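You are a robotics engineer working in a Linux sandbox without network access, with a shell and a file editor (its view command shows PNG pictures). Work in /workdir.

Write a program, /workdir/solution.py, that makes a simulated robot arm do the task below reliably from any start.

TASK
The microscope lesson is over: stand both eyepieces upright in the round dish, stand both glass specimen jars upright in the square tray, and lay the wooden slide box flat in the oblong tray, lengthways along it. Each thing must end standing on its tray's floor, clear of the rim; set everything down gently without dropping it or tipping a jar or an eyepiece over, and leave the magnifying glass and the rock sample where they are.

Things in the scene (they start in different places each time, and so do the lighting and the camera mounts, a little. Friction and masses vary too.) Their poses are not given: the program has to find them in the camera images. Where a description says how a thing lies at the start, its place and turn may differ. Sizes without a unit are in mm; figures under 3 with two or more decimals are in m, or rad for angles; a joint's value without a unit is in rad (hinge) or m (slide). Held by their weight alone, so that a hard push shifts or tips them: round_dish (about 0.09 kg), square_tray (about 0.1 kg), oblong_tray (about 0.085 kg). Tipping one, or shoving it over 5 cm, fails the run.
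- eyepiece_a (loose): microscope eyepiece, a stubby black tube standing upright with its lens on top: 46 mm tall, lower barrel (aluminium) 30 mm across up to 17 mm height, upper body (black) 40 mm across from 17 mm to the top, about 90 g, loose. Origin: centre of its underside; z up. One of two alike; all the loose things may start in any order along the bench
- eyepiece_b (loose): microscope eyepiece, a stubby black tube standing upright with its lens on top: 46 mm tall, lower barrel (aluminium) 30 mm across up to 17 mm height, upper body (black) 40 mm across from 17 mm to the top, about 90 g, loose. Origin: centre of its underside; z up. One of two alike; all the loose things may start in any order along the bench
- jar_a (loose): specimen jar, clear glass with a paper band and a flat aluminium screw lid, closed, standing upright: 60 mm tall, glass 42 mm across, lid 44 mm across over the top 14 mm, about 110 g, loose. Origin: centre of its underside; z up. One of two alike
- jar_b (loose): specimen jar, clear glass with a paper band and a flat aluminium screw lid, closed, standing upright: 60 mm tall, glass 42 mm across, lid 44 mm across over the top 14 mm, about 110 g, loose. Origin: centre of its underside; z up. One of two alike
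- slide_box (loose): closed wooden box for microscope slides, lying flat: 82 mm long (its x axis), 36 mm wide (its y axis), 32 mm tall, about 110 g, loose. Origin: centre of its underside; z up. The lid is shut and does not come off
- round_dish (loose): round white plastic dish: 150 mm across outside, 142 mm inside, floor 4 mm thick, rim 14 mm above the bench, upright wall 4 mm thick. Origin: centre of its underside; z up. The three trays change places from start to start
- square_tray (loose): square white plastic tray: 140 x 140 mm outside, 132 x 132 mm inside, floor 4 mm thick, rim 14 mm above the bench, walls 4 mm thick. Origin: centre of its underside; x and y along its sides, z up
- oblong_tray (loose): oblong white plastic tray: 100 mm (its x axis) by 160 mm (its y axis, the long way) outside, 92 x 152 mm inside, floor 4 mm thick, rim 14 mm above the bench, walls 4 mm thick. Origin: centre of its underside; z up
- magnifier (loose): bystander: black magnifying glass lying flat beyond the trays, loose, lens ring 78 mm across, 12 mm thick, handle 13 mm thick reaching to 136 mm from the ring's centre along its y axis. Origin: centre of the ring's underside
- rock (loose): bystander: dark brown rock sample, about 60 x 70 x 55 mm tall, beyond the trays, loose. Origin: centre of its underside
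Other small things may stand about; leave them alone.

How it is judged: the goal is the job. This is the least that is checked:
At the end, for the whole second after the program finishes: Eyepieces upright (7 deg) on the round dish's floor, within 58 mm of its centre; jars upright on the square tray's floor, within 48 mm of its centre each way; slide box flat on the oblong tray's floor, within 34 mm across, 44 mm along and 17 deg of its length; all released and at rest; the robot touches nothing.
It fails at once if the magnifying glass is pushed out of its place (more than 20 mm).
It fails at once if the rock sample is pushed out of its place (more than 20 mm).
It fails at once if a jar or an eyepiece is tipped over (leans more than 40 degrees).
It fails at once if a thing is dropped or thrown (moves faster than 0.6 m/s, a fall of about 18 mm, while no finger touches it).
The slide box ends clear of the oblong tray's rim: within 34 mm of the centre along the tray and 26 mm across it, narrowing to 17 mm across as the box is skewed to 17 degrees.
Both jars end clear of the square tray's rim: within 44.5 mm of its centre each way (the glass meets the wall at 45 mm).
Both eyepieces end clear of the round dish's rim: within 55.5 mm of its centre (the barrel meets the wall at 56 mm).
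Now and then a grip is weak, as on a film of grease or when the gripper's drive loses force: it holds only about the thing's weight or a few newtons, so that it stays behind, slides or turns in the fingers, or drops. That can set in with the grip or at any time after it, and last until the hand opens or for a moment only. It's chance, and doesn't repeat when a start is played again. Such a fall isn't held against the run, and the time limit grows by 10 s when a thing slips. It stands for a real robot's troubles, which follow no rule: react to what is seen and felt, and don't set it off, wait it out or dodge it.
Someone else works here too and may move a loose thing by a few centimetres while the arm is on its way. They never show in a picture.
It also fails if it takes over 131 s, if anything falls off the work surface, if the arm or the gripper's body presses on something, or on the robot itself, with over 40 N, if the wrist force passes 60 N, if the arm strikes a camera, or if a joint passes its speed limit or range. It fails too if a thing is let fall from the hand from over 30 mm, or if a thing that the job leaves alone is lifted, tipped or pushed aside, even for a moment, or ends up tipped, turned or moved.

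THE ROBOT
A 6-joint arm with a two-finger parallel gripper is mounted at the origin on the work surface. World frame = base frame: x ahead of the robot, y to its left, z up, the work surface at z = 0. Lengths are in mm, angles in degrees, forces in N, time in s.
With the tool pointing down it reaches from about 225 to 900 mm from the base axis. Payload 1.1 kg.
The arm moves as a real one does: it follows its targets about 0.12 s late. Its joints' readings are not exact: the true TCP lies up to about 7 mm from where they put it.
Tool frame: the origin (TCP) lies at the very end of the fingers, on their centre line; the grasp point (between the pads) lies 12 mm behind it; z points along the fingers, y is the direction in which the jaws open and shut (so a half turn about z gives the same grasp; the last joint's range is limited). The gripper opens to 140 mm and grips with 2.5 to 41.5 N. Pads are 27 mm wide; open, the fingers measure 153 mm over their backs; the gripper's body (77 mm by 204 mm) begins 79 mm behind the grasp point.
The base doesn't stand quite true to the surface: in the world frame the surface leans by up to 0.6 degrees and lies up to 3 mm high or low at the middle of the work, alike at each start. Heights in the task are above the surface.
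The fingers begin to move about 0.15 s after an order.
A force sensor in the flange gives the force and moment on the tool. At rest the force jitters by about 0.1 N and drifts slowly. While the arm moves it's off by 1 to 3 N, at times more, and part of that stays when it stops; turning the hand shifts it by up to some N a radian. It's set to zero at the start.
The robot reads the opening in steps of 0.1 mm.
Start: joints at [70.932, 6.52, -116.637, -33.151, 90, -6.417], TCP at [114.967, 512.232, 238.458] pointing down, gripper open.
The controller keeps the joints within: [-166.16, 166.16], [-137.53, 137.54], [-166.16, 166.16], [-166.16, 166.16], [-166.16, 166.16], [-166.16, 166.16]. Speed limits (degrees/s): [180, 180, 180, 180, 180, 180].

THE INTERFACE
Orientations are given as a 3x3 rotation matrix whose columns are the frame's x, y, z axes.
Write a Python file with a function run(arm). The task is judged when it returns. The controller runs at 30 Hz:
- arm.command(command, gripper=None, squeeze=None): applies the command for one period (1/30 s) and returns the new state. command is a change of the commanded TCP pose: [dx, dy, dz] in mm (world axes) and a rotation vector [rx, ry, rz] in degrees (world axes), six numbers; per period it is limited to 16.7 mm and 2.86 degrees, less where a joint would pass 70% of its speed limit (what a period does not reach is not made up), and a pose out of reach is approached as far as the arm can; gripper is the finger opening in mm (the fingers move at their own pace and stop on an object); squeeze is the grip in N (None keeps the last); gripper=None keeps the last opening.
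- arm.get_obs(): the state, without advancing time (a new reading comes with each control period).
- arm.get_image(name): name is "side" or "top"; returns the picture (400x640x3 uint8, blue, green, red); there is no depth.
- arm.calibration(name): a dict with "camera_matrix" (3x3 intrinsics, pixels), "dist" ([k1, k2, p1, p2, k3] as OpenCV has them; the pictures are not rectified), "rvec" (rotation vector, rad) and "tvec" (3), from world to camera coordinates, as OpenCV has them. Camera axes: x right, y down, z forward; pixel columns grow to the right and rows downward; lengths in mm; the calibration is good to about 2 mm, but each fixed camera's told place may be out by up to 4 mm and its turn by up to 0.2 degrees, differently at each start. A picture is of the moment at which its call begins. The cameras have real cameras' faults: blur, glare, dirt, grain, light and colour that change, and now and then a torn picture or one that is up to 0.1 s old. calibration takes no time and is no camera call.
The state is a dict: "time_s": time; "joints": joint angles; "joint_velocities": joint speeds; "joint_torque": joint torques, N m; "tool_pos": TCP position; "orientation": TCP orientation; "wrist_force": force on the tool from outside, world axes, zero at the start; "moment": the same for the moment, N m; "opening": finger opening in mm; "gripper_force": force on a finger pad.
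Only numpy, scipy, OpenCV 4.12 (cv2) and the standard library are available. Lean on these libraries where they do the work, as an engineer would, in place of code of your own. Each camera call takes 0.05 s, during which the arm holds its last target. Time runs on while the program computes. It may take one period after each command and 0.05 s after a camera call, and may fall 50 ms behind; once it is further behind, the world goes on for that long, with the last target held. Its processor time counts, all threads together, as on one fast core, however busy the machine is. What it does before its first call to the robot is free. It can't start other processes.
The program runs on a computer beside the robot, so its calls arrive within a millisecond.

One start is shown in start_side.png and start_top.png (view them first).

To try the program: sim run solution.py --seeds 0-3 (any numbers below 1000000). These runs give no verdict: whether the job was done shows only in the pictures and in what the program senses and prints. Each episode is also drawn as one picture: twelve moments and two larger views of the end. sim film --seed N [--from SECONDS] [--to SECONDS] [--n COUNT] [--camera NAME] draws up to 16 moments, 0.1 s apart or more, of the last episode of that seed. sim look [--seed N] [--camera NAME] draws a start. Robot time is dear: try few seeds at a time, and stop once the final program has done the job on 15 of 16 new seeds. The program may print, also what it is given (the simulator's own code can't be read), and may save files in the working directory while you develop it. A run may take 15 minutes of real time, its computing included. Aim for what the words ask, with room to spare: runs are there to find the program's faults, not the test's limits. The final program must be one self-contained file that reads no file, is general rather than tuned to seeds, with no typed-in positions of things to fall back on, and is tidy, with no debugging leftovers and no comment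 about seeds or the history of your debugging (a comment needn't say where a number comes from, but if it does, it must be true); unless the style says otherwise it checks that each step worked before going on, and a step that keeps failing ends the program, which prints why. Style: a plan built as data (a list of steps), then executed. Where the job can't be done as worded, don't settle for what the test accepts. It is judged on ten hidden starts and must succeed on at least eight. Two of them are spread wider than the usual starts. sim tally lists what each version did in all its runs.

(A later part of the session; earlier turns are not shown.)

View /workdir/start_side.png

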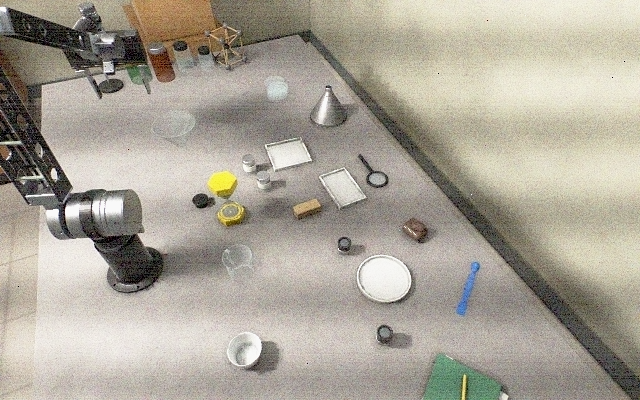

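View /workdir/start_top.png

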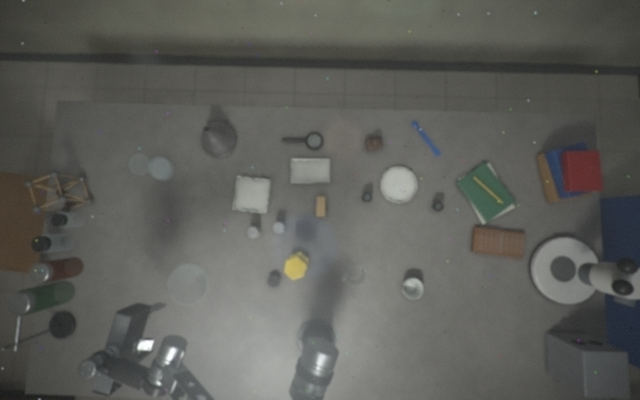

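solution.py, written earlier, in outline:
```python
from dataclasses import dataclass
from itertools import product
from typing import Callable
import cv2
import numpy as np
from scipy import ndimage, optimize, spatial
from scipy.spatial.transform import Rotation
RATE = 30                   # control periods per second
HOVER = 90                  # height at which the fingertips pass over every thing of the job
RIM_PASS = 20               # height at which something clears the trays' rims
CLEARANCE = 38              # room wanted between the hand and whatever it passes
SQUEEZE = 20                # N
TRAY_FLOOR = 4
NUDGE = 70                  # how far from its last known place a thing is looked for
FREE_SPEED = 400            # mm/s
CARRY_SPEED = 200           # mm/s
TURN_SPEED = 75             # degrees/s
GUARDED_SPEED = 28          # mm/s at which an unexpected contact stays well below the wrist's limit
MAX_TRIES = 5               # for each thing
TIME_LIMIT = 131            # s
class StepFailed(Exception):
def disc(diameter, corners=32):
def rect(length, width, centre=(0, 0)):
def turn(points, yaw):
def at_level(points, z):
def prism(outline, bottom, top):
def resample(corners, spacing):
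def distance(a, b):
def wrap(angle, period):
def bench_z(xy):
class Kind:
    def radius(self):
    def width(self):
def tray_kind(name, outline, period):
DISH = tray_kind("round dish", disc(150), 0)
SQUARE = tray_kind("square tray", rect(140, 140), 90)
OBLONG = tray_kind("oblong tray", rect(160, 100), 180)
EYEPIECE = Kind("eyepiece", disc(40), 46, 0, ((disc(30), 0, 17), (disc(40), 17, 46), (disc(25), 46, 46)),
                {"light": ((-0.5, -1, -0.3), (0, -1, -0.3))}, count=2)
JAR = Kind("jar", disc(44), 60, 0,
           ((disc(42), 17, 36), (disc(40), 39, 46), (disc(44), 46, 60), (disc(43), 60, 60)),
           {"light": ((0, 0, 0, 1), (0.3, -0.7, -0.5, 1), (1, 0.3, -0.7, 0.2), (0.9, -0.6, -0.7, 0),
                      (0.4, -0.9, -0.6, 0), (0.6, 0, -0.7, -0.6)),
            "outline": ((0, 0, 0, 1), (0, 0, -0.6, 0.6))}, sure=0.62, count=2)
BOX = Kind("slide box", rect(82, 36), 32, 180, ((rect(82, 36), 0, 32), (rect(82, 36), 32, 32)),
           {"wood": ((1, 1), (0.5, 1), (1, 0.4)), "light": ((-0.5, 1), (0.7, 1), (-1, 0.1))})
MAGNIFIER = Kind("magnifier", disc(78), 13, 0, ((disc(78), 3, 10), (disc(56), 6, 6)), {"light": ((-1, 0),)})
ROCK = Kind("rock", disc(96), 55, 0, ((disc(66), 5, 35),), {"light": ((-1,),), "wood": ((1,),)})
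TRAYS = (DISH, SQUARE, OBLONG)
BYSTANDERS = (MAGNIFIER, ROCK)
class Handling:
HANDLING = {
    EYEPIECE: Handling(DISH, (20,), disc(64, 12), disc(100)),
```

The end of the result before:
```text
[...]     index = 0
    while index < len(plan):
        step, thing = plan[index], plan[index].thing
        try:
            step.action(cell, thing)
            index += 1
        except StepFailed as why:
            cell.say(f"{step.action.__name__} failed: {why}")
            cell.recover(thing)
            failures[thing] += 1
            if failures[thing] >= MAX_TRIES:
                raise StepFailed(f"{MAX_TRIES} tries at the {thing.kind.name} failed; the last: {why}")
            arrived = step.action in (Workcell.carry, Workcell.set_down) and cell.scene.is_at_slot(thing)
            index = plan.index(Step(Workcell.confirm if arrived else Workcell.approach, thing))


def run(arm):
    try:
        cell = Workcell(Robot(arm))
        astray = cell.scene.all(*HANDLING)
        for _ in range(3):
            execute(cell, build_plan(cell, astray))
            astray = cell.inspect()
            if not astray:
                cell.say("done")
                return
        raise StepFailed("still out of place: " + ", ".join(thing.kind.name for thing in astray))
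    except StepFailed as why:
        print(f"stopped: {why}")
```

```bash
cd /workdir && sed -n 320,715p solution.py
```

View /workdir/pics/film_101_2002.png

```text
    def residuals(change):
        places = []
        for camera, ray, (shift, tilt) in zip(cameras, rays, change.reshape(2, 2, 3)):
            ray, centre = Rotation.from_rotvec(tilt, degrees=True).apply(ray), camera.centre + shift
            places.append(centre[:2] + ray[:, :2] * (levels - centre[2]) / ray[:, 2:])
        return np.r_[(places[0] - places[1]).ravel() / fit_error, change / mount_error]

    change = optimize.least_squares(residuals, np.zeros(12), loss="soft_l1", f_scale=1.5).x
    for camera, (shift, tilt) in zip(cameras, change.reshape(2, 2, 3)):
        camera.centre = camera.centre + shift
        camera.rotation = camera.rotation @ Rotation.from_rotvec(tilt, degrees=True).as_matrix().T


def find_clutter(views):
    """Tall coloured objects, each as the cloud of points in the air that look coloured from both cameras."""
    corner, step, shape, levels = np.array([150, -560]), 8, (90, 141), np.arange(90, 231, 10)
    filled = np.ones((len(levels), *shape), bool)
    for view in views:
        colour = cv2.blur(view.layers["colour"], (3, 3))
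        plans = np.array([cv2.remap(colour, view.camera.plan_map(corner, z, step, shape), None, cv2.INTER_LINEAR)
                          for z in levels])
        filled &= plans > np.clip(0.35 * plans.max(), 0.08, 0.2)
    labels, count = ndimage.label(ndimage.binary_opening(filled, np.ones((1, 4, 4))))
    clouds = []
    for label in range(1, count + 1):
        # Two views make an object taper off above its real top, so cut it where it has clearly narrowed.
        areas = (labels == label).sum((1, 2))
        top = np.flatnonzero(areas >= 0.6 * areas.max())[-1]
        cells = np.argwhere(labels[:top + 1] == label)
        clouds.append(np.column_stack([corner + step * cells[:, 1:], levels[cells[:, 0]]]))
    return clouds


class Scene:
    """What is known about the bench."""

    def __init__(self, views):
        self.things = []
        self.clutter = find_clutter(views)
        for view in views:
            view.hide(self.clutter)
        for kind in TRAYS:
            self.find(views, kind, (250, 850), (600, 1200), 0.45, slack=6)
        align_cameras(views, self.things)
        self.things = [refine(views, tray, 16) for tray in self.things]
        self.find(views, BOX, (250, 730), (480, 400), 0.5)
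        self.find(views, MAGNIFIER, (600, 960), (360, 1200), 0.5)
        self.find(views, ROCK, (600, 960), (360, 600), 0.38)
        self.find(views, EYEPIECE, (250, 730), (240, 150), 0.45)
        self.find(views, JAR, (250, 730), (240, 150), 0.38)
        self.near_edge = min(thing.xy[0] for thing in self.things) - 20

    def find(self, views, kind, x_range, tile, least_score, slack=0):
        """Add the things of a kind, looked for right across the bench."""
        def free(xy):
            return (all(t.gap_to(xy) > (15 if t.kind in TRAYS else 35) for t in self.things)
                    and all(distance(cloud[:, :2], xy).min() > 15 for cloud in self.clutter))

        centre, span = np.array([np.mean(x_range), 0]), (np.ptp(x_range) / 2, 600)
        for fit in search(views, Thing(kind, centre), span, tile, free, 3 * kind.count, slack=slack):
            if fit.score >= least_score and free(fit.xy) and len(self.all(kind)) < kind.count:
                self.things.append(fit)
        if len(self.all(kind)) < kind.count and kind not in BYSTANDERS:
            raise StepFailed(f"only {len(self.all(kind))} of {kind.count} {kind.name} found")

    def all(self, *kinds):
        return [t for t in self.things if t.kind in kinds]

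    def tray_for(self, thing):
        return self.all(HANDLING[thing.kind].tray)[0]

    def tray_under(self, xy):
        return next((tray for tray in self.all(*TRAYS) if tray.gap_to(xy) < 0), None)

    def put(self, thing, xy, yaw):
        """Note a new pose. A tray takes along what stands in it."""
        if thing.kind in TRAYS:
            for inside in self.all(*HANDLING):
                if self.tray_under(inside.xy) is thing:
                    inside.xy = inside.xy + xy - thing.xy
        else:
            thing.base = TRAY_FLOOR if self.tray_under(xy) else 0
        thing.xy, thing.yaw = np.array(xy), yaw

    def seek(self, views, thing, span):
        """The best fit within a span of a thing's last known place, marked down for being far from it."""
        rivals = [t for t in self.things if t is not thing and (t.kind in TRAYS) == (thing.kind in TRAYS)]
        fits = search(views, thing, np.full(2, span), 2 * span, lambda xy: all(t.gap_to(xy) > 12 for t in rivals),
                      shortlist=2, twist=30 if thing.kind in TRAYS else 90)
        for fit in fits:
            fit.score -= 0.004 * max(distance(fit.xy, thing.xy) - 20, 0)
        return max(fits, key=lambda fit: fit.score, default=None)

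    def track(self, views, thing, span=0, lenient=False):
        """Follow a thing that may have been moved, and tell whether it was seen.

        Given a span, its surroundings are searched even if it seems to have stayed.
        Lenient takes the best fit there even if it is not clearly the best.
        """
        in_sight = max(view.camera.share_in_sight(thing, view.hiding) for view in views)
        if in_sight < (0.35 if thing.kind in TRAYS else 0.5):
            return False
        sure = thing.kind.sure
        fit = refine(views, thing, 9)
        strayed = distance(fit.xy, thing.xy) > 8.5
        # In a white tray a jar fits hardly better than a corner does, so it is sought only if its place is empty.
        faint = thing.kind is JAR and thing.base > 0
        if span or (fit.score < 0.2 if faint else fit.score < sure or strayed):
            other = self.seek(views, thing, span or NUDGE)
            if other and other.score > fit.score:
                clearly = other.score > max(sure, fit.score + 0.15)
                if not (clearly or lenient or distance(other.xy, fit.xy) < 12):
                    return False
                fit = other
        elif strayed:
            return False
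        if fit.score < 0.6 * sure:
            return False
        skew = wrap(fit.yaw - thing.yaw, thing.kind.period or 360)
        if lenient or distance(fit.xy, thing.xy) > 5 or abs(skew) > 5:
            self.put(thing, fit.xy, fit.yaw)
        return True

    def slot_for(self, thing):
        """The place in a thing's tray that leaves most room for its twin."""
        tray = self.tray_for(thing)
        slots = turn(HANDLING[thing.kind].slots, tray.yaw) + tray.xy
        return max(slots, key=lambda xy: sum(distance(xy, t.xy) for t in self.all(thing.kind) if t is not thing))

    def is_at_slot(self, thing):
        return distance(thing.xy, self.slot_for(thing)) < 10

    def is_home(self, thing):
        tray = self.tray_for(thing)
        allowed = np.float32(HANDLING[thing.kind].allowed)
        inside = cv2.pointPolygonTest(allowed, tuple(map(float, tray.local(thing.xy))), False) > 0
        return inside and (not thing.kind.period or abs(wrap(thing.yaw - tray.yaw, 180)) < 10)

    def obstacles(self, without=None):
        """Points [x, y, top] that cover everything standing on the bench."""
        points = [at_level(np.unique(cloud[:, :2], axis=0), cloud[:, 2].max()) for cloud in self.clutter]
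        for thing in self.things:
            if thing is not without:
                ring = thing.ring
                if thing.kind not in TRAYS:
                    ring = np.vstack([ring, (ring[::3] + thing.xy) / 2, thing.xy])
                points.append(at_level(ring, thing.base + thing.kind.height))
        return np.vstack(points)


# ----------------------------------------------------------- the robot's shape

UPPER_ARM, FOREARM, WRIST_LINK, WRIST_OFFSET, WRIST_HEIGHT, SHOULDER_HEIGHT = 436, 380, 154, 59, 240, 253


def base_angle(xy):
    """The first joint's angle with the tool pointing down at xy."""
    return np.degrees(np.arctan2(xy[1], xy[0]) - np.arcsin(WRIST_OFFSET / np.hypot(*xy[:2])))


def reachable(pose):
    return 240 < np.hypot(*pose[:2]) < 885 and abs(pose[3] - base_angle(pose)) < 140


def robot_solids(pose, opening, load=None):
    """Convex solids that cover the robot, and what it carries, for telling what the cameras cannot see."""
    xy, z, yaw = pose[:2], pose[2], pose[3]
    hand = [(rect(28, 9, (0, side * (opening / 2 + 4))), 0, 95) for side in (-1, 1)]
    hand += [(rect(44, 204), 95, 188), (rect(44, 34, (-42, 0)), 100, 140), (disc(50, 8), 188, 280)]
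    if load:
        below = HANDLING[load].grip_heights[0]
        hand.append((load.outline, -below, load.height - below))
    solids = [prism(turn(outline, yaw) + xy, z + bottom, z + top) for outline, bottom, top in hand]

    heading = base_angle(xy)
    reach = turn(xy, -heading)[0]
    shoulder, wrist = np.array([0, SHOULDER_HEIGHT]), np.array([reach - WRIST_LINK, z + WRIST_HEIGHT])
    span = distance(wrist, shoulder)
    bend = np.degrees(np.arccos((UPPER_ARM ** 2 + span ** 2 - FOREARM ** 2) / (2 * UPPER_ARM * span)))
    elbow = shoulder + turn((wrist - shoulder) * UPPER_ARM / span, bend)
    links = [(shoulder, elbow, 50, -110, 110), (elbow, wrist, 38, -35, 35), (wrist, wrist, 32, -52, 85),
             (wrist, wrist + [WRIST_LINK, 0], 25, 34, 84)]
    for start, end, radius, right, left in links:
        profile = np.vstack([disc(2 * radius, 8) + start, disc(2 * radius, 8) + end])
        along, up, across = prism(profile, right, left).T
        solids.append(np.column_stack([turn(np.column_stack([along, across]), heading), up]))
    return solids


def clearance(poses, opening, obstacles, load=None):
    """For each pose, the least level distance from the hand and its load to an obstacle high enough to meet."""
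    poses = np.atleast_2d(poses)
    # Each part: centre along the tool's x, half sizes along its x and y, rounding, underside above the TCP.
    parts = [(0, 14, opening / 2 + 8, 0, 0), (0, 39, 102, 0, 91), (-42, 24, 18, 0, 91)]
    if load:
        # A load that has slid to the fingertips hangs its whole height below them.
        parts.append((0, *load.outline.max(0), 0, -load.height) if load.period else
                     (0, 0, 0, load.radius, -load.height))
    tops = 1.1 * obstacles[:, 2] + 4
    near = tops > poses[:, 2].min() + min(part[-1] for part in parts)
    dx, dy = (obstacles[near, :2] - poses[:, None, :2]).transpose(2, 0, 1)
    cos, sin = np.cos(np.radians(poses[:, 3:])), np.sin(np.radians(poses[:, 3:]))
    along, across = dx * cos + dy * sin, np.abs(dy * cos - dx * sin)
    room = np.full(len(poses), 100.0)
    for centre, half_along, half_across, rounding, underside in parts:
        a, b = np.abs(along - centre) - half_along, across - half_across
        gap = np.hypot(np.maximum(a, 0), np.maximum(b, 0)) + np.minimum(np.maximum(a, b), 0) - rounding
        room = np.minimum(room, gap.min(1, where=tops[near] > poses[:, 2:3] + underside, initial=100))
    return room


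# -------------------------------------------------------------------- motion

class Robot:
    """The arm, its gripper and its cameras. Keeps track of the commanded pose."""

    def __init__(self, arm):
        self.arm = arm
        self.cameras = [Camera("side", arm.calibration("side"), 1.2), Camera("top", arm.calibration("top"), 0.8)]
        self.state = arm.get_obs()
        self.pose = self.measured_pose()
        self.home = self.pose.copy()

    @property
    def opening(self):
        return self.state["opening"]

    def measured_pose(self):
        x, y, z = self.state["tool_pos"]
        axis, heading = self.state["orientation"][:, 0], self.state["joints"][0]
        yaw = heading + wrap(np.degrees(np.arctan2(axis[1], axis[0])) - heading, 360)
        return np.array([x, y, z - bench_z((x, y)), yaw])

    def step(self, change=(0, 0, 0, 0), **gripper):
        target = self.pose + change
        rise = change[2] + bench_z(target) - bench_z(self.pose)
        self.state = self.arm.command([change[0], change[1], rise, 0, 0, change[3]], **gripper)
        self.pose = target

    def wait(self, seconds, watch=None, **gripper):
        """Hold still. Returns the mean upward force on the hand."""
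        forces = []
        for _ in range(round(seconds * RATE)):
            self.step(**gripper)
            forces.append(self.state["wrist_force"][2])
            if watch:
                watch()
        return np.mean(forces)

    def move(self, waypoints, speed, watch=None):
        """Pass smoothly through the waypoints and come to rest at the last."""
        for _ in range(2):
            changes = []
            for leg in np.diff([self.pose, *waypoints], axis=0):
                seconds = max(np.hypot(*leg[:2]) / speed, abs(leg[2]) / min(speed, 250), abs(leg[3]) / TURN_SPEED)
                periods = int(np.ceil(seconds * RATE - 1e-6))
                changes += [leg / max(periods, 1)] * periods
            window = np.hanning(14 if speed > 100 else 7)[1:-1]
            if changes:
                for change in np.transpose([np.convolve(c, window / window.sum()) for c in np.transpose(changes)]):
                    self.step(change)
                    if watch:
                        watch()
            self.wait(0.23, watch)
            if distance(self.measured_pose(), self.pose) < 2.5:
                return
            self.wait(0.3, watch)
            self.pose, waypoints = self.measured_pose(), waypoints[-1:]
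        raise StepFailed(f"the arm does not reach {np.round(waypoints[-1])}")

    def rise(self, height, speed=200, watch=None):
        self.move([[*self.pose[:2], max(height, self.pose[2]), self.pose[3]]], speed, watch)

    def lower(self, stages, force_limit, watch=None):
        """Go down through the (height, speed) stages. On meeting resistance stop there and return True."""
        rest, speed = self.wait(0.13, watch), 0.0
        for _ in range(15 * RATE):
            ahead = [(height, limit) for height, limit in stages if self.pose[2] > height + 1e-6]
            if not ahead:
                break
            limits = [limit for _, limit in ahead] + [0]
            braking = [np.sqrt(after ** 2 + 500 * (self.pose[2] - height))
                       for (height, _), after in zip(ahead, limits[1:])]
            speed = min(speed + 15, limits[0], *braking)
            self.step((0, 0, -min(speed / RATE, self.pose[2] - stages[-1][0]), 0))
            if watch:
                watch()
            if self.touches(rest + force_limit + speed / 20):
                return True
        for _ in range(5):
            self.step()
            if self.touches(rest + force_limit):
                return True
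        return False

    def touches(self, force):
        """If the hand is pushed up with more than this force, ease off to the height where it happened."""
        if self.state["wrist_force"][2] <= force:
            return False
        overshoot = self.measured_pose()[2] - self.pose[2]
        self.step((0, 0, overshoot + 1.0, 0))
        self.step((0, 0, -0.9, 0))
        self.wait(0.2)
        return True

    def set_jaws(self, opening, speed=200, squeeze=None):
        """Run the jaws to an opening, or until they stop on something."""
        periods = int(abs(opening - self.opening) / speed * RATE) + 1
        for target in np.linspace(self.opening, opening, periods + 1)[1:]:
            self.step(gripper=target, squeeze=squeeze)
        self.wait(0.2)
        for _ in range(RATE):
            before = self.opening
            self.step()
            if abs(self.opening - before) < 0.25:
                break

    def look(self, load=None, least_frames=3):
        """A view from each camera, averaged over as many frames as its grain calls for."""
        hiding = robot_solids(self.pose, self.opening, load)
        views = []
        for camera in self.cameras:
            frames = [self.arm.get_image(camera.name) for _ in range(least_frames)]
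            grain = cv2.absdiff(frames[-1], frames[-2]).mean()
            frames += [self.arm.get_image(camera.name) for _ in range(min(int(grain / 2), 7))]
            middle = np.sum(frames, 0, dtype=np.float32) - np.max(frames, 0) - np.min(frames, 0)
            views.append(View(camera, middle / (len(frames) - 2), hiding))
        return views


# --------------------------------------------------------------------- steps

class Workcell:
    """The steps of the job. Each raises StepFailed unless it has worked."""

    def __init__(self, robot):
        self.robot = robot
        self.scene = self.survey()
        self.held = None
        self.grip_height = 0.0
        self.weak_periods = 0
        self.felt_to_land = set()

    @property
    def load(self):
        return self.held.kind if self.held else None

    def say(self, text):
        print(f"{self.robot.state['time_s']:6.1f} s  {text}")

    def survey(self):
        """Find everything from the start pose, where the arm hides none of it."""
        for tries_left in (2, 1, 0):
            try:
                return Scene(self.robot.look(least_frames=6))
            except StepFailed as why:
                if not tries_left:
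                    raise
                self.say(f"looking again: {why}")

    # What the fingers feel.

    def grip_is_weak(self):
        return self.robot.state["gripper_force"] < 0.85 * SQUEEZE

    def check_hold(self):
        if self.held and self.robot.opening < self.load.width - 3.5:
            name = self.load.name
            self.let_go()
            raise StepFailed(f"the {name} slipped from the fingers")

    def check_grip(self):
        """As check_hold, but also give up a grip that stays weak, once there is free bench to put the thing on."""
        self.check_hold()
        self.weak_periods = self.weak_periods + 1 if self.held and self.grip_is_weak() else 0
        if self.weak_periods > 4 and not self.scene.tray_under(self.robot.pose[:2]):
            x, y, _, yaw = self.robot.pose
            pose = np.array([x, y, self.grip_height, yaw])
            if clearance(pose, self.load.width + 20, self.scene.obstacles(self.held), self.load)[0] > 8:
                raise StepFailed(f"the grip on the {self.load.name} has gone weak")

    def let_go(self):
        thing, self.held = self.held, None
        x, y, _, yaw = self.robot.measured_pose()
        self.scene.put(thing, np.array([x, y]), yaw if thing.kind.period else 0)

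    # Choosing poses and routes.

    def routes(self, goal):
        """(effort, waypoints) of the ways to a pose: at several heights, straight or with a swerve."""
        start = self.robot.pose
        known_ground = spatial.Delaunay([t.xy for t in self.scene.all(*HANDLING, *TRAYS)], qhull_options="QJ")
        sideways = turn(goal[:2] - start[:2], 90) / max(distance(goal[:2], start[:2]), 1)
        lowest = max(start[2], goal[2])
        for level in {max(lowest, height) for height in (0, 100, 140, 220, 270)}:
            for share, swerve in [(0.5, 0), *product((0.2, 0.5, 0.8), (-130, -80, -40, 40, 80, 130))]:
```

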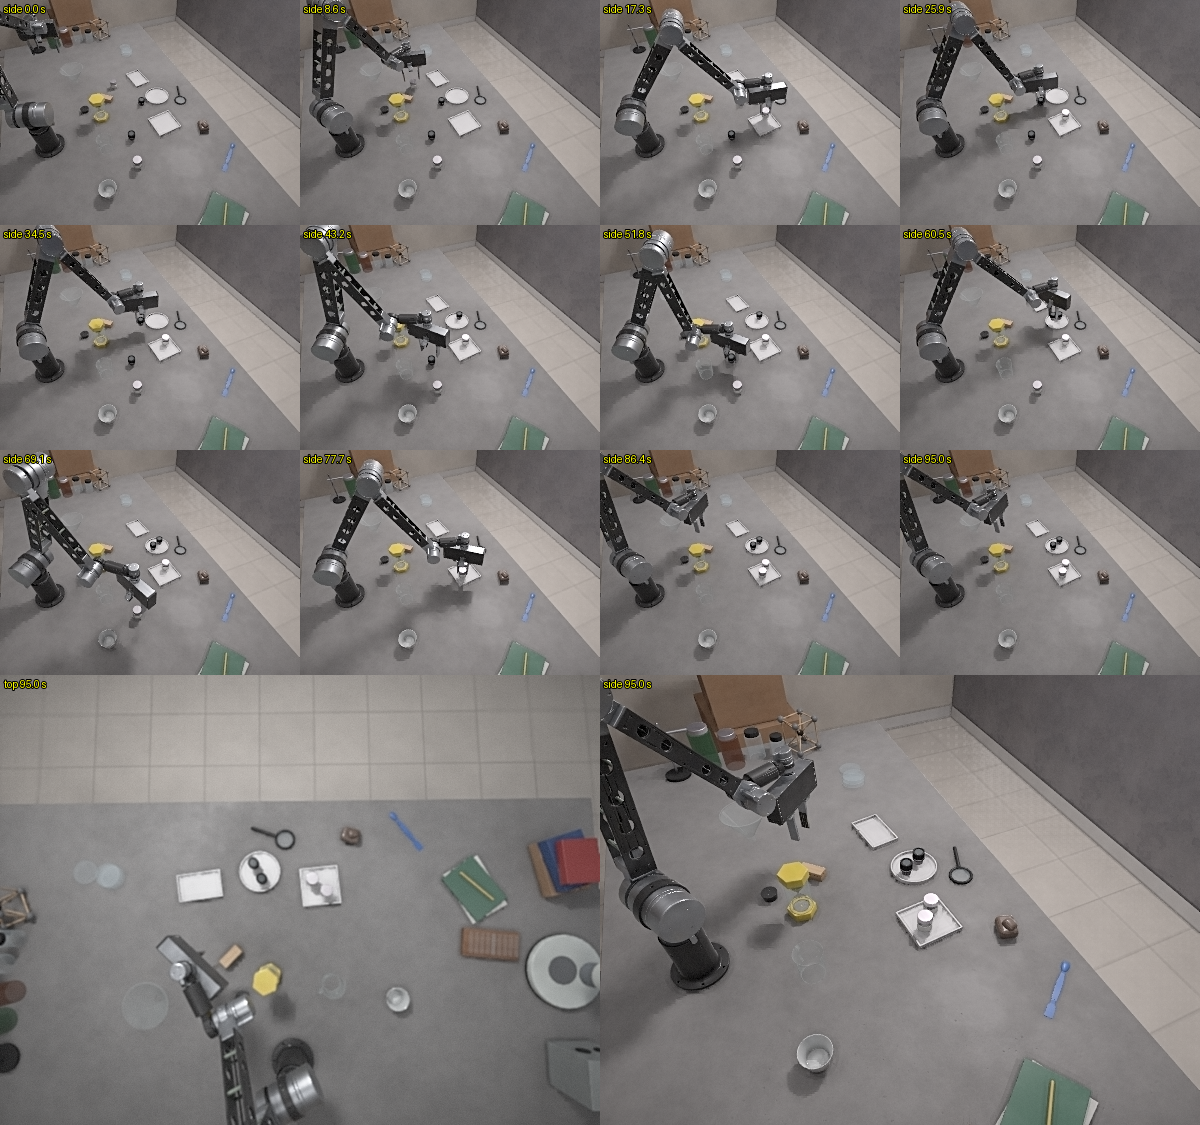

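```bash
cd /workdir && ls; cat dev.py; cat t4.py; ls data | head -100; sim look --seed 2002
```

```text
data
dev.py
ends.py
geo.py
grab.py
inj.py
lg.py
opt.py
pics
probe.py
probe2.py
pv.py
solution.py
start_side.png
start_top.png
t1.py
t2.py
t3.py
t4.py
t5.py
t6.py
t7.py
t8.py
t9.py
v2.py
view.py
vis.py
import sys,pickle,time,numpy as np
sys.path.insert(0,'/workdir')
import solution as S
class Wrap:
    def __init__(s,a): s.a=a; s.log=[]; s.pics=[]
    def command(s,c,**k):
        o=s.a.command(c,**k); s.log.append((o,list(c),k)); return o
    def get_obs(s): return s.a.get_obs()
    def calibration(s,n): return s.a.calibration(n)
    def get_image(s,n):
        return s.a.get_image(n)
def run(arm):
    w=Wrap(arm); name='/workdir/data/r%d.pkl'%(arm.calibration('top')['tvec'][2]*1000%1e6); print(name)
    init=S.View.__init__
    def keep(self,cam,pic,hid):
        init(self,cam,pic,hid); w.pics.append((arm.get_obs()['time_s'],cam.name,np.uint8(pic),hid,cam.centre,cam.rotation))
    S.View.__init__=keep
    try: S.run(w)
    finally: pickle.dump((w.log,w.pics,{c:arm.calibration(c) for c in('side','top')}),open(name,'wb'))
from solution import *
from view import load, ortho
import time,glob,pickle,sys
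from multiprocessing import Pool
N=len(glob.glob('data/s*.pkl'))
def one(s):
    d=load(s);t=time.process_time()
    hid=robot_solids(np.array([115,512,238,77.]),140)
    V=[View(Camera(c,d['cal'][c],w),np.mean(d[c][:6],0),hid) for c,w in(('side',1.2),('top',.8))]
    try: sc=Scene(V)
    except StepFailed as e: return f'{s} FAIL {e}',None
    t=time.process_time()-t
    im=ortho(np.mean(d['top'],0).astype(np.uint8),d['cal']['top'],z=35,x0=200,x1=900,y0=-600,y1=600,res=3)
    im=cv2.normalize(im,None,0,255,cv2.NORM_MINMAX)
    px=lambda p:np.int32(np.c_[(600-p[:,1])/3,(900-p[:,0])/3].round())
    for th in sc.things: cv2.polylines(im,[px(th.footprint)],True,(255,0,0) if th.kind is JAR else (0,0,255))
    for p in px(np.vstack(sc.clutter+[np.empty((0,3))])): im[min(p[1],im.shape[0]-1),np.clip(p[0],0,399)]=(255,0,255)
    cv2.putText(im,str(s),(0,12),0,.5,(0,0,255))
    c=np.vstack(sc.clutter+[np.empty((0,3))])
    return f'{s} {t:.1f}s '+' '.join('%.2f'%x.score for x in sc.things)+f' jars {[x.xy.round().tolist() for x in sc.all(JAR)]} clutter {len(c)} '+(f'{c.min(0)} {c.max(0)}' if len(c) else ''),im
R=Pool(4).map(one,range(N))
for r in R: print(r[0])
I=[r[1] for r in R if r[1] is not None];I+=[I[0]*0]*(-len(I)%35)
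for k in range(len(I)//35): cv2.imwrite(f'pics/o{k}.png',np.vstack([np.hstack(I[35*k+i:35*k+i+5]) for i in range(0,35,5)]))
probe.pkl
r113786.pkl
r116056.pkl
r131094.pkl
r132395.pkl
r135343.pkl
r135810.pkl
r136645.pkl
r137323.pkl
r138794.pkl
r145893.pkl
r148898.pkl
r152598.pkl
r154827.pkl
r166964.pkl
res.pkl
res3.pkl
s0.pkl
s1.pkl
s10.pkl
s11.pkl
s12.pkl
s13.pkl
s14.pkl
s15.pkl
s16.pkl
s17.pkl
s18.pkl
s19.pkl
s2.pkl
s20.pkl
s21.pkl
s22.pkl
s23.pkl
s24.pkl
s25.pkl
s26.pkl
s27.pkl
s28.pkl
s29.pkl
s3.pkl
s30.pkl
s31.pkl
s32.pkl
s33.pkl
s34.pkl
s35.pkl
s36.pkl
s37.pkl
s38.pkl
s39.pkl
s4.pkl
s40.pkl
s41.pkl
s42.pkl
s43.pkl
s44.pkl
s45.pkl
s46.pkl
s47.pkl
s48.pkl
s49.pkl
s5.pkl
s50.pkl
s51.pkl
s52.pkl
s53.pkl
s54.pkl
s55.pkl
s56.pkl
s57.pkl
s58.pkl
s59.pkl
s6.pkl
s60.pkl
s61.pkl
s62.pkl
s63.pkl
s7.pkl
s8.pkl
s9.pkl
picture: /workdir/pics/look_3.png
```

```bash
cd /workdir && cat grab.py view.py t9.py; cat t5.py | head -40
```

View /workdir/pics/look_3.png

```text
import numpy as np, pickle, os, glob
def run(arm):
    n=len(glob.glob('/workdir/data/g*.pkl'))
    d={'cal':{c:arm.calibration(c) for c in ('side','top')},'obs':arm.get_obs(),'side':[],'top':[]}
    for i in range(8):
        for c in ('side','top'): d[c].append(arm.get_image(c))
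    import time
    pickle.dump(d,open('/workdir/data/g%d.pkl'%int(time.time()*1000),'wb'))
import pickle,numpy as np,cv2,sys
def load(i): return pickle.load(open(f'/workdir/data/s{i}.pkl','rb'))
def ortho(img,cal,z=0,x0=150,x1=850,y0=-550,y1=550,res=1.5):
    xs=np.arange(x1,x0,-res);ys=np.arange(y1,y0,-res)
    X,Y=np.meshgrid(xs,ys,indexing='ij')
    P=np.stack([X,Y,np.full_like(X,z)],-1).reshape(-1,3).astype(float)
    uv=cv2.projectPoints(P,cal['rvec'],cal['tvec'],cal['camera_matrix'],cal['dist'])[0].reshape(*X.shape,2).astype(np.float32)
    return cv2.remap(img,uv[...,0],uv[...,1],cv2.INTER_CUBIC)
if __name__=='__main__':
    for k in range(6):
        rows=[]
        for i in range(4*k,4*k+4):
            d=load(i)
            rows.append(np.hstack([ortho(np.median(d[c],0).astype(np.uint8),d['cal'][c],x0=220,x1=800) for c in('top','side')]))
        cv2.imwrite(f'pics/o{k}.png',np.vstack(rows))
    for c in('top','side'):
        cal=load(0)['cal'][c];R=cv2.Rodrigues(cal['rvec'])[0];print(-R.T@cal['tvec'])
from solution import *
import pickle
log,pics,cal=pickle.load(open('data/r148898.pkl','rb'))
def views(i):
    V=[]
    for (t,n,im,hid,_,_),(_,_,_,_,c,R) in zip(pics[i:i+2],pics[-2:]):
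        cam=Camera(n,cal[n],1.2 if n=='side' else .8);cam.centre=c;cam.rotation=R;V.append(View(cam,im,hid))
    return V
P=[log[i][0]['tool_pos'][:2] for i in range(10,len(log)) if 43<log[i-9][0]['opening']<44 and 43<log[i-1][0]['opening']<44.2 and log[i][0]['opening']>=44.2 and log[i][0]['tool_pos'][2]<50]
p=P[1];ph=p+[-28,-44];print(P)
for i in range(0,len(pics),2):
    V=views(i)
    print(round(pics[i][0],1),[[ '%.2f'%refine(vs,Thing(JAR,q,base=4),7).score for vs in (V,V[:1],V[1:])]+['%.1f'%v.camera.share_in_sight(Thing(JAR,q),v.hiding) for v in V] for q in (p,ph)])
from solution import *
from view import load, ortho
T=[]
for s in (21,43,49,11,38):
    d=load(s)
    V=[View(Camera(c,d['cal'][c],w),np.mean(d[c][:6],0),[]) for c,w in(('side',1.2),('top',.8))]
    for k in TRAYS:
        print(s,k.name,[(t.xy,t.yaw,round(float(t.score),2)) for t in best_fits(V,Thing(k,np.array([550.,0])),(300,600),6,np.arange(0,k.period or 1,12),4)])
        print('   ',[[(t.xy,t.yaw,round(float(t.score),2)) for t in best_fits([v],Thing(k,np.array([550.,0])),(300,600),6,np.arange(0,k.period or 1,12),1)] for v in V])
    T.append(np.hstack([ortho(x,d['cal'][c],z=14,x0=200,x1=900,y0=-600,y1=600,res=2.8) for c,v in zip(('side','top'),V) for x in (np.mean(d[c],0).astype(np.uint8),cv2.cvtColor(np.uint8(np.clip(v.layers['colour']*1000,0,255)),cv2.COLOR_GRAY2BGR))]))
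cv2.imwrite('pics/t.png',np.vstack(T))
```

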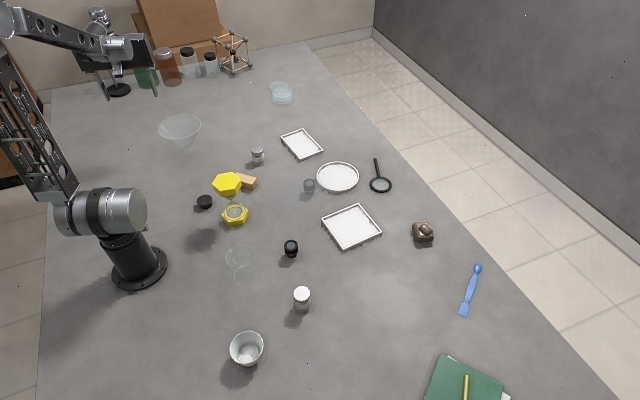

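```bash
cd /workdir && sim run grab.py --seeds 2002 | tail -3; mv data/g*.pkl data/s64.pkl
cat > t10.py <<'E'
from solution import *
from view import load, ortho
import sys,types,pickle
from multiprocessing import Pool
def one(s):
    d=load(s)
    hid=robot_solids(np.array([115,512,238,77.]),140)
    V=[View(Camera(c,d['cal'][c],w),np.mean(d[c][:6],0),hid) for c,w in(('side',1.2),('top',.8))]
    sc=Scene(V)
    cell=Workcell.__new__(Workcell);cell.scene=sc;cell.robot=types.SimpleNamespace(pose=np.array([115,512,238,77.]))
    out=[]
    for t in sc.all(*HANDLING):
        p,o,r=cell.grasp_pose(t);out.append(f'{t.kind.name[:3]} z{p[2]:.0f} o{o:.0f} r{r:.0f}')
    b=sc.all(BOX)[0];c=np.vstack(sc.clutter+[np.empty((0,3))])
    return f'{s} '+' | '.join(out)+f' box {b.xy.round()} {b.yaw}'+(f' cl {c.min(0)} {c.max(0)} d {distance(c[:,:2].mean(0),b.xy):.0f}' if len(c) else '')
if __name__=='__main__':
    for r in Pool(4).map(one,range(65)):print(r)
E
OMP_NUM_THREADS=1 OPENBLAS_NUM_THREADS=1 python3 t10.py
```

```text
seed 2002: ran (2.1 s)
  peaks (forces smoothed over 0.04 s; joint_speed as a share of its limit): {'wrist_N': 0.02, 'joint_speed': 0.0}
1 run
0 sli z11 o80 r38 | eye z20 o84 r40 | eye z20 o84 r40 | jar z33 o88 r27 | jar z33 o88 r100 box [400. 194.] 78.0 cl [262.  40.  90.] [342. 136. 170.] d 145
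1 sli z11 o72 r20 | eye z20 o84 r39 | eye z20 o84 r50 | jar z33 o88 r100 | jar z33 o88 r100 box [500.  68.] -60.0 cl [262.  32.  90.] [334. 136. 180.] d 202
2 sli z11 o80 r100 | eye z20 o84 r55 | eye z20 o84 r100 | jar z33 o88 r95 | jar z33 o88 r90 box [ 392. -484.] 78.0 cl [270.  40.  90.] [334. 128. 180.] d 578
3 sli z11 o80 r100 | eye z20 o84 r100 | eye z20 o84 r75 | jar z33 o88 r51 | jar z33 o88 r94 box [498. 422.] 28.0 cl [262.  32.  90.] [334. 128. 180.] d 394
4 sli z11 o80 r81 | eye z20 o84 r94 | eye z20 o84 r40 | jar z33 o88 r39 | jar z33 o88 r37 box [ 496. -100.] 38.0 cl [254.  32.  90.] [334. 136. 180.] d 274
5 sli z11 o80 r44 | eye z20 o84 r54 | eye z20 o84 r66 | jar z33 o88 r100 | jar z33 o88 r53 box [ 502. -204.] 56.0 cl [270.  40.  90.] [326. 128. 140.] d 353
6 sli z11 o80 r48 | eye z20 o84 r55 | eye z20 o84 r95 | jar z33 o88 r64 | jar z33 o88 r68 box [ 472. -272.] 16.0 cl [262.  32.  90.] [334. 128. 190.] d 393
7 sli z11 o80 r100 | eye z20 o84 r82 | eye z20 o84 r100 | jar z33 o88 r72 | jar z33 o88 r47 box [384. 310.] -80.0 cl [254.  32.  90.] [334. 128. 190.] d 245
8 sli z11 o80 r76 | eye z20 o84 r46 | eye z20 o84 r100 | jar z33 o88 r22 | jar z33 o88 r100 box [442. 288.] 28.0 cl [254.  32.  90.] [342. 128. 180.] d 250
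9 sli z11 o80 r40 | eye z20 o84 r59 | eye z20 o84 r66 | jar z33 o88 r49 | jar z33 o88 r47 box [440.  26.] 2.0 cl [262.  40.  90.] [334. 128. 180.] d 151
10 sli z11 o80 r23 | eye z20 o84 r43 | eye z20 o84 r44 | jar z33 o88 r39 | jar z33 o88 r100 box [464. 312.] -46.0 cl [262.  32.  90.] [334. 128. 190.] d 280
11 sli z11 o80 r51 | eye z20 o84 r79 | eye z20 o84 r38 | jar z33 o88 r100 | jar z33 o88 r40 box [ 326. -340.] -42.0 cl [262.  56. 100.] [318. 112. 180.] d 425
12 sli z11 o80 r52 | eye z20 o84 r69 | eye z20 o84 r62 | jar z33 o88 r71 | jar z33 o88 r100 box [544.  14.] -14.0 cl [262.  40.  90.] [334. 128. 180.] d 258
13 sli z11 o80 r50 | eye z20 o84 r53 | eye z20 o84 r40 | jar z33 o88 r39 | jar z33 o88 r45 box [ 552. -248.] 76.0 cl [262.  40.  90.] [334. 128. 180.] d 420
14 sli z11 o80 r74 | eye z20 o84 r90 | eye z20 o84 r90 | jar z33 o88 r31 | jar z33 o88 r100 box [324. 303.] -4.0 cl [254.  40.  90.] [334. 128. 200.] d 220
15 sli z11 o80 r100 | eye z20 o84 r100 | eye z20 o84 r42 | jar z33 o88 r37 | jar z33 o88 r42 box [368. 451.] 38.0 cl [262.  40.  90.] [342. 128. 180.] d 372
16 sli z11 o80 r51 | eye z20 o84 r100 | eye z20 o84 r41 | jar z33 o88 r100 | jar z33 o88 r41 box [562. 410.] 20.0 cl [254.  32.  90.] [334. 128. 180.] d 422
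17 sli z11 o80 r38 | eye z20 o84 r100 | eye z20 o84 r98 | jar z33 o88 r86 | jar z33 o88 r51 box [434. 179.] -14.0 cl [262.  40.  90.] [334. 128. 180.] d 165
18 sli z11 o80 r69 | eye z20 o84 r50 | eye z20 o84 r23 | jar z33 o88 r70 | jar z33 o88 r100 box [ 386. -252.] 8.0 cl [262.  40.  90.] [334. 128. 180.] d 350
19 sli z11 o80 r60 | eye z20 o84 r100 | eye z20 o84 r43 | jar z33 o88 r45 | jar z33 o88 r46 box [508. 442.] -16.0 cl [262.  40.  90.] [342. 136. 170.] d 410
20 sli z11 o80 r36 | eye z20 o84 r63 | eye z20 o84 r91 | jar z33 o88 r42 | jar z33 o88 r100 box [ 446. -110.] -26.0 cl [254.  32.  90.] [342. 128. 180.] d 242
21 sli z11 o80 r74 | eye z20 o84 r24 | eye z20 o84 r41 | jar z33 o88 r36 | jar z33 o88 r38 box [517. -84.] -88.0 cl [262.  40.  90.] [334. 128. 170.] d 278
22 sli z11 o80 r38 | eye z20 o84 r42 | eye z20 o84 r100 | jar z33 o88 r39 | jar z33 o88 r100 box [436. 336.] 44.0 cl [262.  40.  90.] [334. 128. 180.] d 288
23 sli z11 o80 r100 | eye z20 o84 r100 | eye z20 o84 r100 | jar z33 o88 r47 | jar z33 o88 r74 box [ 452. -468.] 56.0 cl [254.  32.  90.] [334. 128. 180.] d 573
24 sli z11 o64 r13 | eye z20 o84 r54 | eye z20 o84 r100 | jar z33 o88 r43 | jar z33 o88 r100 box [ 496. -156.] 10.0 cl [262.  40.  90.] [334. 136. 170.] d 317
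25 sli z11 o80 r29 | eye z20 o84 r100 | eye z20 o84 r77 | jar z33 o88 r42 | jar z33 o88 r31 box [ 514. -396.] -76.0 cl [262.  32.  90.] [334. 128. 180.] d 524
26 sli z11 o80 r43 | eye z20 o84 r100 | eye z20 o84 r72 | jar z33 o88 r100 | jar z33 o88 r69 box [444.  66.] -2.0 cl [262.  40.  90.] [334. 128. 180.] d 147
27 sli z11 o80 r100 | eye z20 o84 r72 | eye z20 o84 r41 | jar z33 o88 r39 | jar z33 o88 r94 box [376. 412.] -50.0 cl [262.  32.  90.] [342. 128. 190.] d 339
28 sli z11 o80 r50 | eye z20 o84 r100 | eye z20 o84 r100 | jar z33 o88 r100 | jar z33 o88 r44 box [560. 208.] 36.0 cl [262.  32.  90.] [326. 128. 180.] d 291
29 sli z11 o64 r18 | eye z20 o84 r34 | eye z20 o84 r100 | jar z33 o88 r41 | jar z33 o88 r34 box [546. -12.] -4.0 cl [254.  32.  90.] [334. 128. 180.] d 266
30 sli z11 o80 r32 | eye z20 o84 r100 | eye z20 o84 r86 | jar z33 o88 r39 | jar z33 o88 r100 box [478.  56.] 52.0 cl [262.  32.  90.] [342. 128. 180.] d 182
31 sli z11 o64 r20 | eye z20 o84 r100 | eye z20 o84 r66 | jar z33 o88 r100 | jar z33 o88 r100 box [532. 196.] 2.0 cl [262.  40.  90.] [326. 128. 170.] d 261
32 sli z11 o80 r100 | eye z20 o84 r76 | eye z20 o84 r76 | jar z33 o88 r38 | jar z33 o88 r100 box [426. 426.] 48.0 cl [262.  40.  90.] [334. 136. 170.] d 361
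33 sli z11 o80 r52 | eye z20 o84 r100 | eye z20 o84 r63 | jar z33 o88 r100 | jar z33 o88 r87 box [476. 452.] -2.0 cl [262.  48.  90.] [326. 136. 170.] d 404
34 sli z11 o80 r46 | eye z20 o84 r82 | eye z20 o84 r39 | jar z33 o88 r38 | jar z33 o88 r100 box [438. -33.] -78.0 cl [262.  32.  90.] [342. 128. 180.] d 179
35 sli z11 o80 r40 | eye z20 o84 r38 | eye z20 o84 r40 | jar z33 o88 r76 | jar z33 o88 r81 box [336. 310.] -30.0 cl [254.  32.  90.] [342. 136. 210.] d 230
36 sli z11 o80 r55 | eye z20 o84 r100 | eye z20 o84 r98 | jar z33 o88 r24 | jar z33 o88 r100 box [ 352. -432.] 68.0 cl [262.  32.  90.] [342. 128. 190.] d 517
37 sli z11 o80 r55 | eye z20 o84 r100 | eye z20 o84 r100 | jar z33 o88 r100 | jar z33 o88 r30 box [524.  10.] -60.0 cl [270.  40.  90.] [326. 120. 140.] d 238
38 sli z11 o80 r43 | eye z20 o84 r100 | eye z20 o84 r99 | jar z33 o88 r100 | jar z33 o88 r84 box [424. 134.] -54.0
39 sli z11 o64 r13 | eye z20 o84 r51 | eye z20 o84 r97 | jar z33 o88 r100 | jar z33 o88 r90 box [ 391. -190.] 54.0 cl [262.  32.  90.] [342. 128. 180.] d 287
40 sli z11 o64 r18 | eye z20 o84 r93 | eye z20 o84 r56 | jar z33 o88 r47 | jar z33 o88 r51 box [544.  52.] -90.0 cl [262.  40.  90.] [342. 128. 180.] d 247
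41 sli z11 o80 r28 | eye z20 o84 r92 | eye z20 o84 r100 | jar z33 o88 r100 | jar z33 o88 r36 box [492. 100.] 10.0 cl [270.  32. 100.] [334. 120. 190.] d 191
42 sli z11 o80 r28 | eye z20 o84 r85 | eye z20 o84 r44 | jar z33 o88 r100 | jar z33 o88 r43 box [396. 232.] -66.0 cl [262.  40.  90.] [342. 136. 180.] d 175
43 sli z11 o80 r78 | eye z20 o84 r100 | eye z20 o84 r100 | jar z33 o88 r41 | jar z33 o88 r100 box [482. 198.] 54.0 cl [262.  40.  90.] [342. 128. 180.] d 214
44 sli z11 o80 r34 | eye z20 o84 r100 | eye z20 o84 r54 | jar z33 o88 r100 | jar z33 o88 r35 box [448. 148.] 70.0 cl [262.  32.  90.] [334. 128. 180.] d 165
45 sli z11 o72 r17 | eye z20 o84 r47 | eye z20 o84 r38 | jar z33 o88 r100 | jar z33 o88 r100 box [566. -62.] 80.0 cl [262.  40.  90.] [334. 128. 170.] d 305
46 sli z11 o80 r39 | eye z20 o84 r42 | eye z20 o84 r100 | jar z33 o88 r46 | jar z33 o88 r100 box [ 432. -230.] -32.0 cl [262.  40.  90.] [334. 128. 180.] d 342
47 sli z11 o72 r20 | eye z20 o76 r23 | eye z20 o84 r87 | jar z33 o88 r51 | jar z33 o88 r100 box [442. -64.] -10.0 cl [262.  40.  90.] [334. 136. 180.] d 210
48 sli z11 o80 r25 | eye z20 o84 r100 | eye z20 o84 r65 | jar z33 o88 r80 | jar z33 o88 r46 box [384. 224.] -90.0 cl [262.  32.  90.] [350. 128. 190.] d 166
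49 sli z11 o72 r21 | eye z20 o84 r38 | eye z20 o84 r94 | jar z33 o88 r89 | jar z33 o88 r100 box [ 510. -114.] -88.0 cl [262.  32.  90.] [342. 128. 180.] d 288
50 sli z11 o80 r43 | eye z20 o84 r61 | eye z20 o84 r69 | jar z33 o88 r41 | jar z33 o88 r36 box [406. 239.] -24.0 cl [254.  24.  90.] [342. 128. 180.] d 192
51 sli z11 o80 r77 | eye z20 o84 r53 | eye z20 o84 r65 | jar z33 o88 r54 | jar z33 o88 r100 box [ 441. -224.] -34.0 cl [262.  40.  90.] [334. 136. 170.] d 349
52 sli z11 o80 r29 | eye z20 o84 r100 | eye z20 o84 r45 | jar z33 o88 r45 | jar z33 o88 r100 box [ 524. -442.] -54.0 cl [262.  32.  90.] [342. 128. 190.] d 568
53 sli z11 o80 r61 | eye z20 o84 r100 | eye z20 o84 r73 | jar z33 o88 r89 | jar z33 o88 r100 box [468.  14.] -46.0 cl [262.  32.  90.] [342. 128. 180.] d 182
54 sli z11 o80 r60 | eye z20 o84 r100 | eye z20 o84 r41 | jar z33 o88 r100 | jar z33 o88 r43 box [516. -56.] -32.0 cl [262.  40.  90.] [334. 120. 180.] d 257
55 sli z11 o80 r27 | eye z20 o84 r50 | eye z20 o84 r56 | jar z33 o88 r100 | jar z33 o88 r100 box [ 494. -116.] 56.0 cl [262.  40.  90.] [334. 128. 180.] d 282
56 sli z11 o80 r57 | eye z20 o84 r64 | eye z20 o84 r52 | jar z33 o88 r38 | jar z33 o88 r73 box [386. 304.] -4.0 cl [262.  32.  90.] [342. 120. 190.] d 239
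57 sli z11 o80 r100 | eye z20 o84 r100 | eye z20 o84 r36 | jar z33 o88 r36 | jar z33 o88 r49 box [ 385. -470.] -88.0 cl [262.  40.  90.] [342. 128. 180.] d 562
58 sli z11 o80 r46 | eye z20 o84 r35 | eye z20 o84 r39 | jar z33 o88 r64 | jar z33 o88 r48 box [380. 242.] -74.0 cl [262.  32.  90.] [342. 128. 190.] d 177
59 sli z11 o80 r37 | eye z20 o84 r83 | eye z20 o84 r50 | jar z33 o88 r49 | jar z33 o88 r100 box [438.  23.] 6.0 cl [262.  40.  90.] [334. 120. 190.] d 150
60 sli z11 o80 r40 | eye z20 o84 r100 | eye z20 o84 r100 | jar z33 o88 r40 | jar z33 o88 r40 box [472. -29.] 50.0 cl [262.  32.  90.] [334. 128. 180.] d 207
61 sli z11 o80 r67 | eye z20 o84 r35 | eye z20 o84 r43 | jar z33 o88 r42 | jar z33 o88 r100 box [522.  -4.] -32.0 cl [262.  40.  90.] [334. 128. 180.] d 242
62 sli z11 o80 r55 | eye z20 o68 r13 | eye z20 o84 r100 | jar z33 o88 r100 | jar z33 o88 r100 box [368. 282.] -46.0 cl [262.  32.  90.] [350. 128. 200.] d 210
63 sli z11 o80 r29 | eye z20 o84 r70 | eye z20 o84 r29 | jar z33 o88 r83 | jar z33 o88 r100 box [450.  76.] 38.0 cl [262.  32.  90.] [334. 120. 190.] d 153
64 sli z11 o56 r-3 | eye z20 o84 r73 | eye z20 o84 r100 | jar z33 o88 r99 | jar z33 o88 r67 box [366. 219.] -44.0 cl [262.  40.  90.] [350. 136. 180.] d 147
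```

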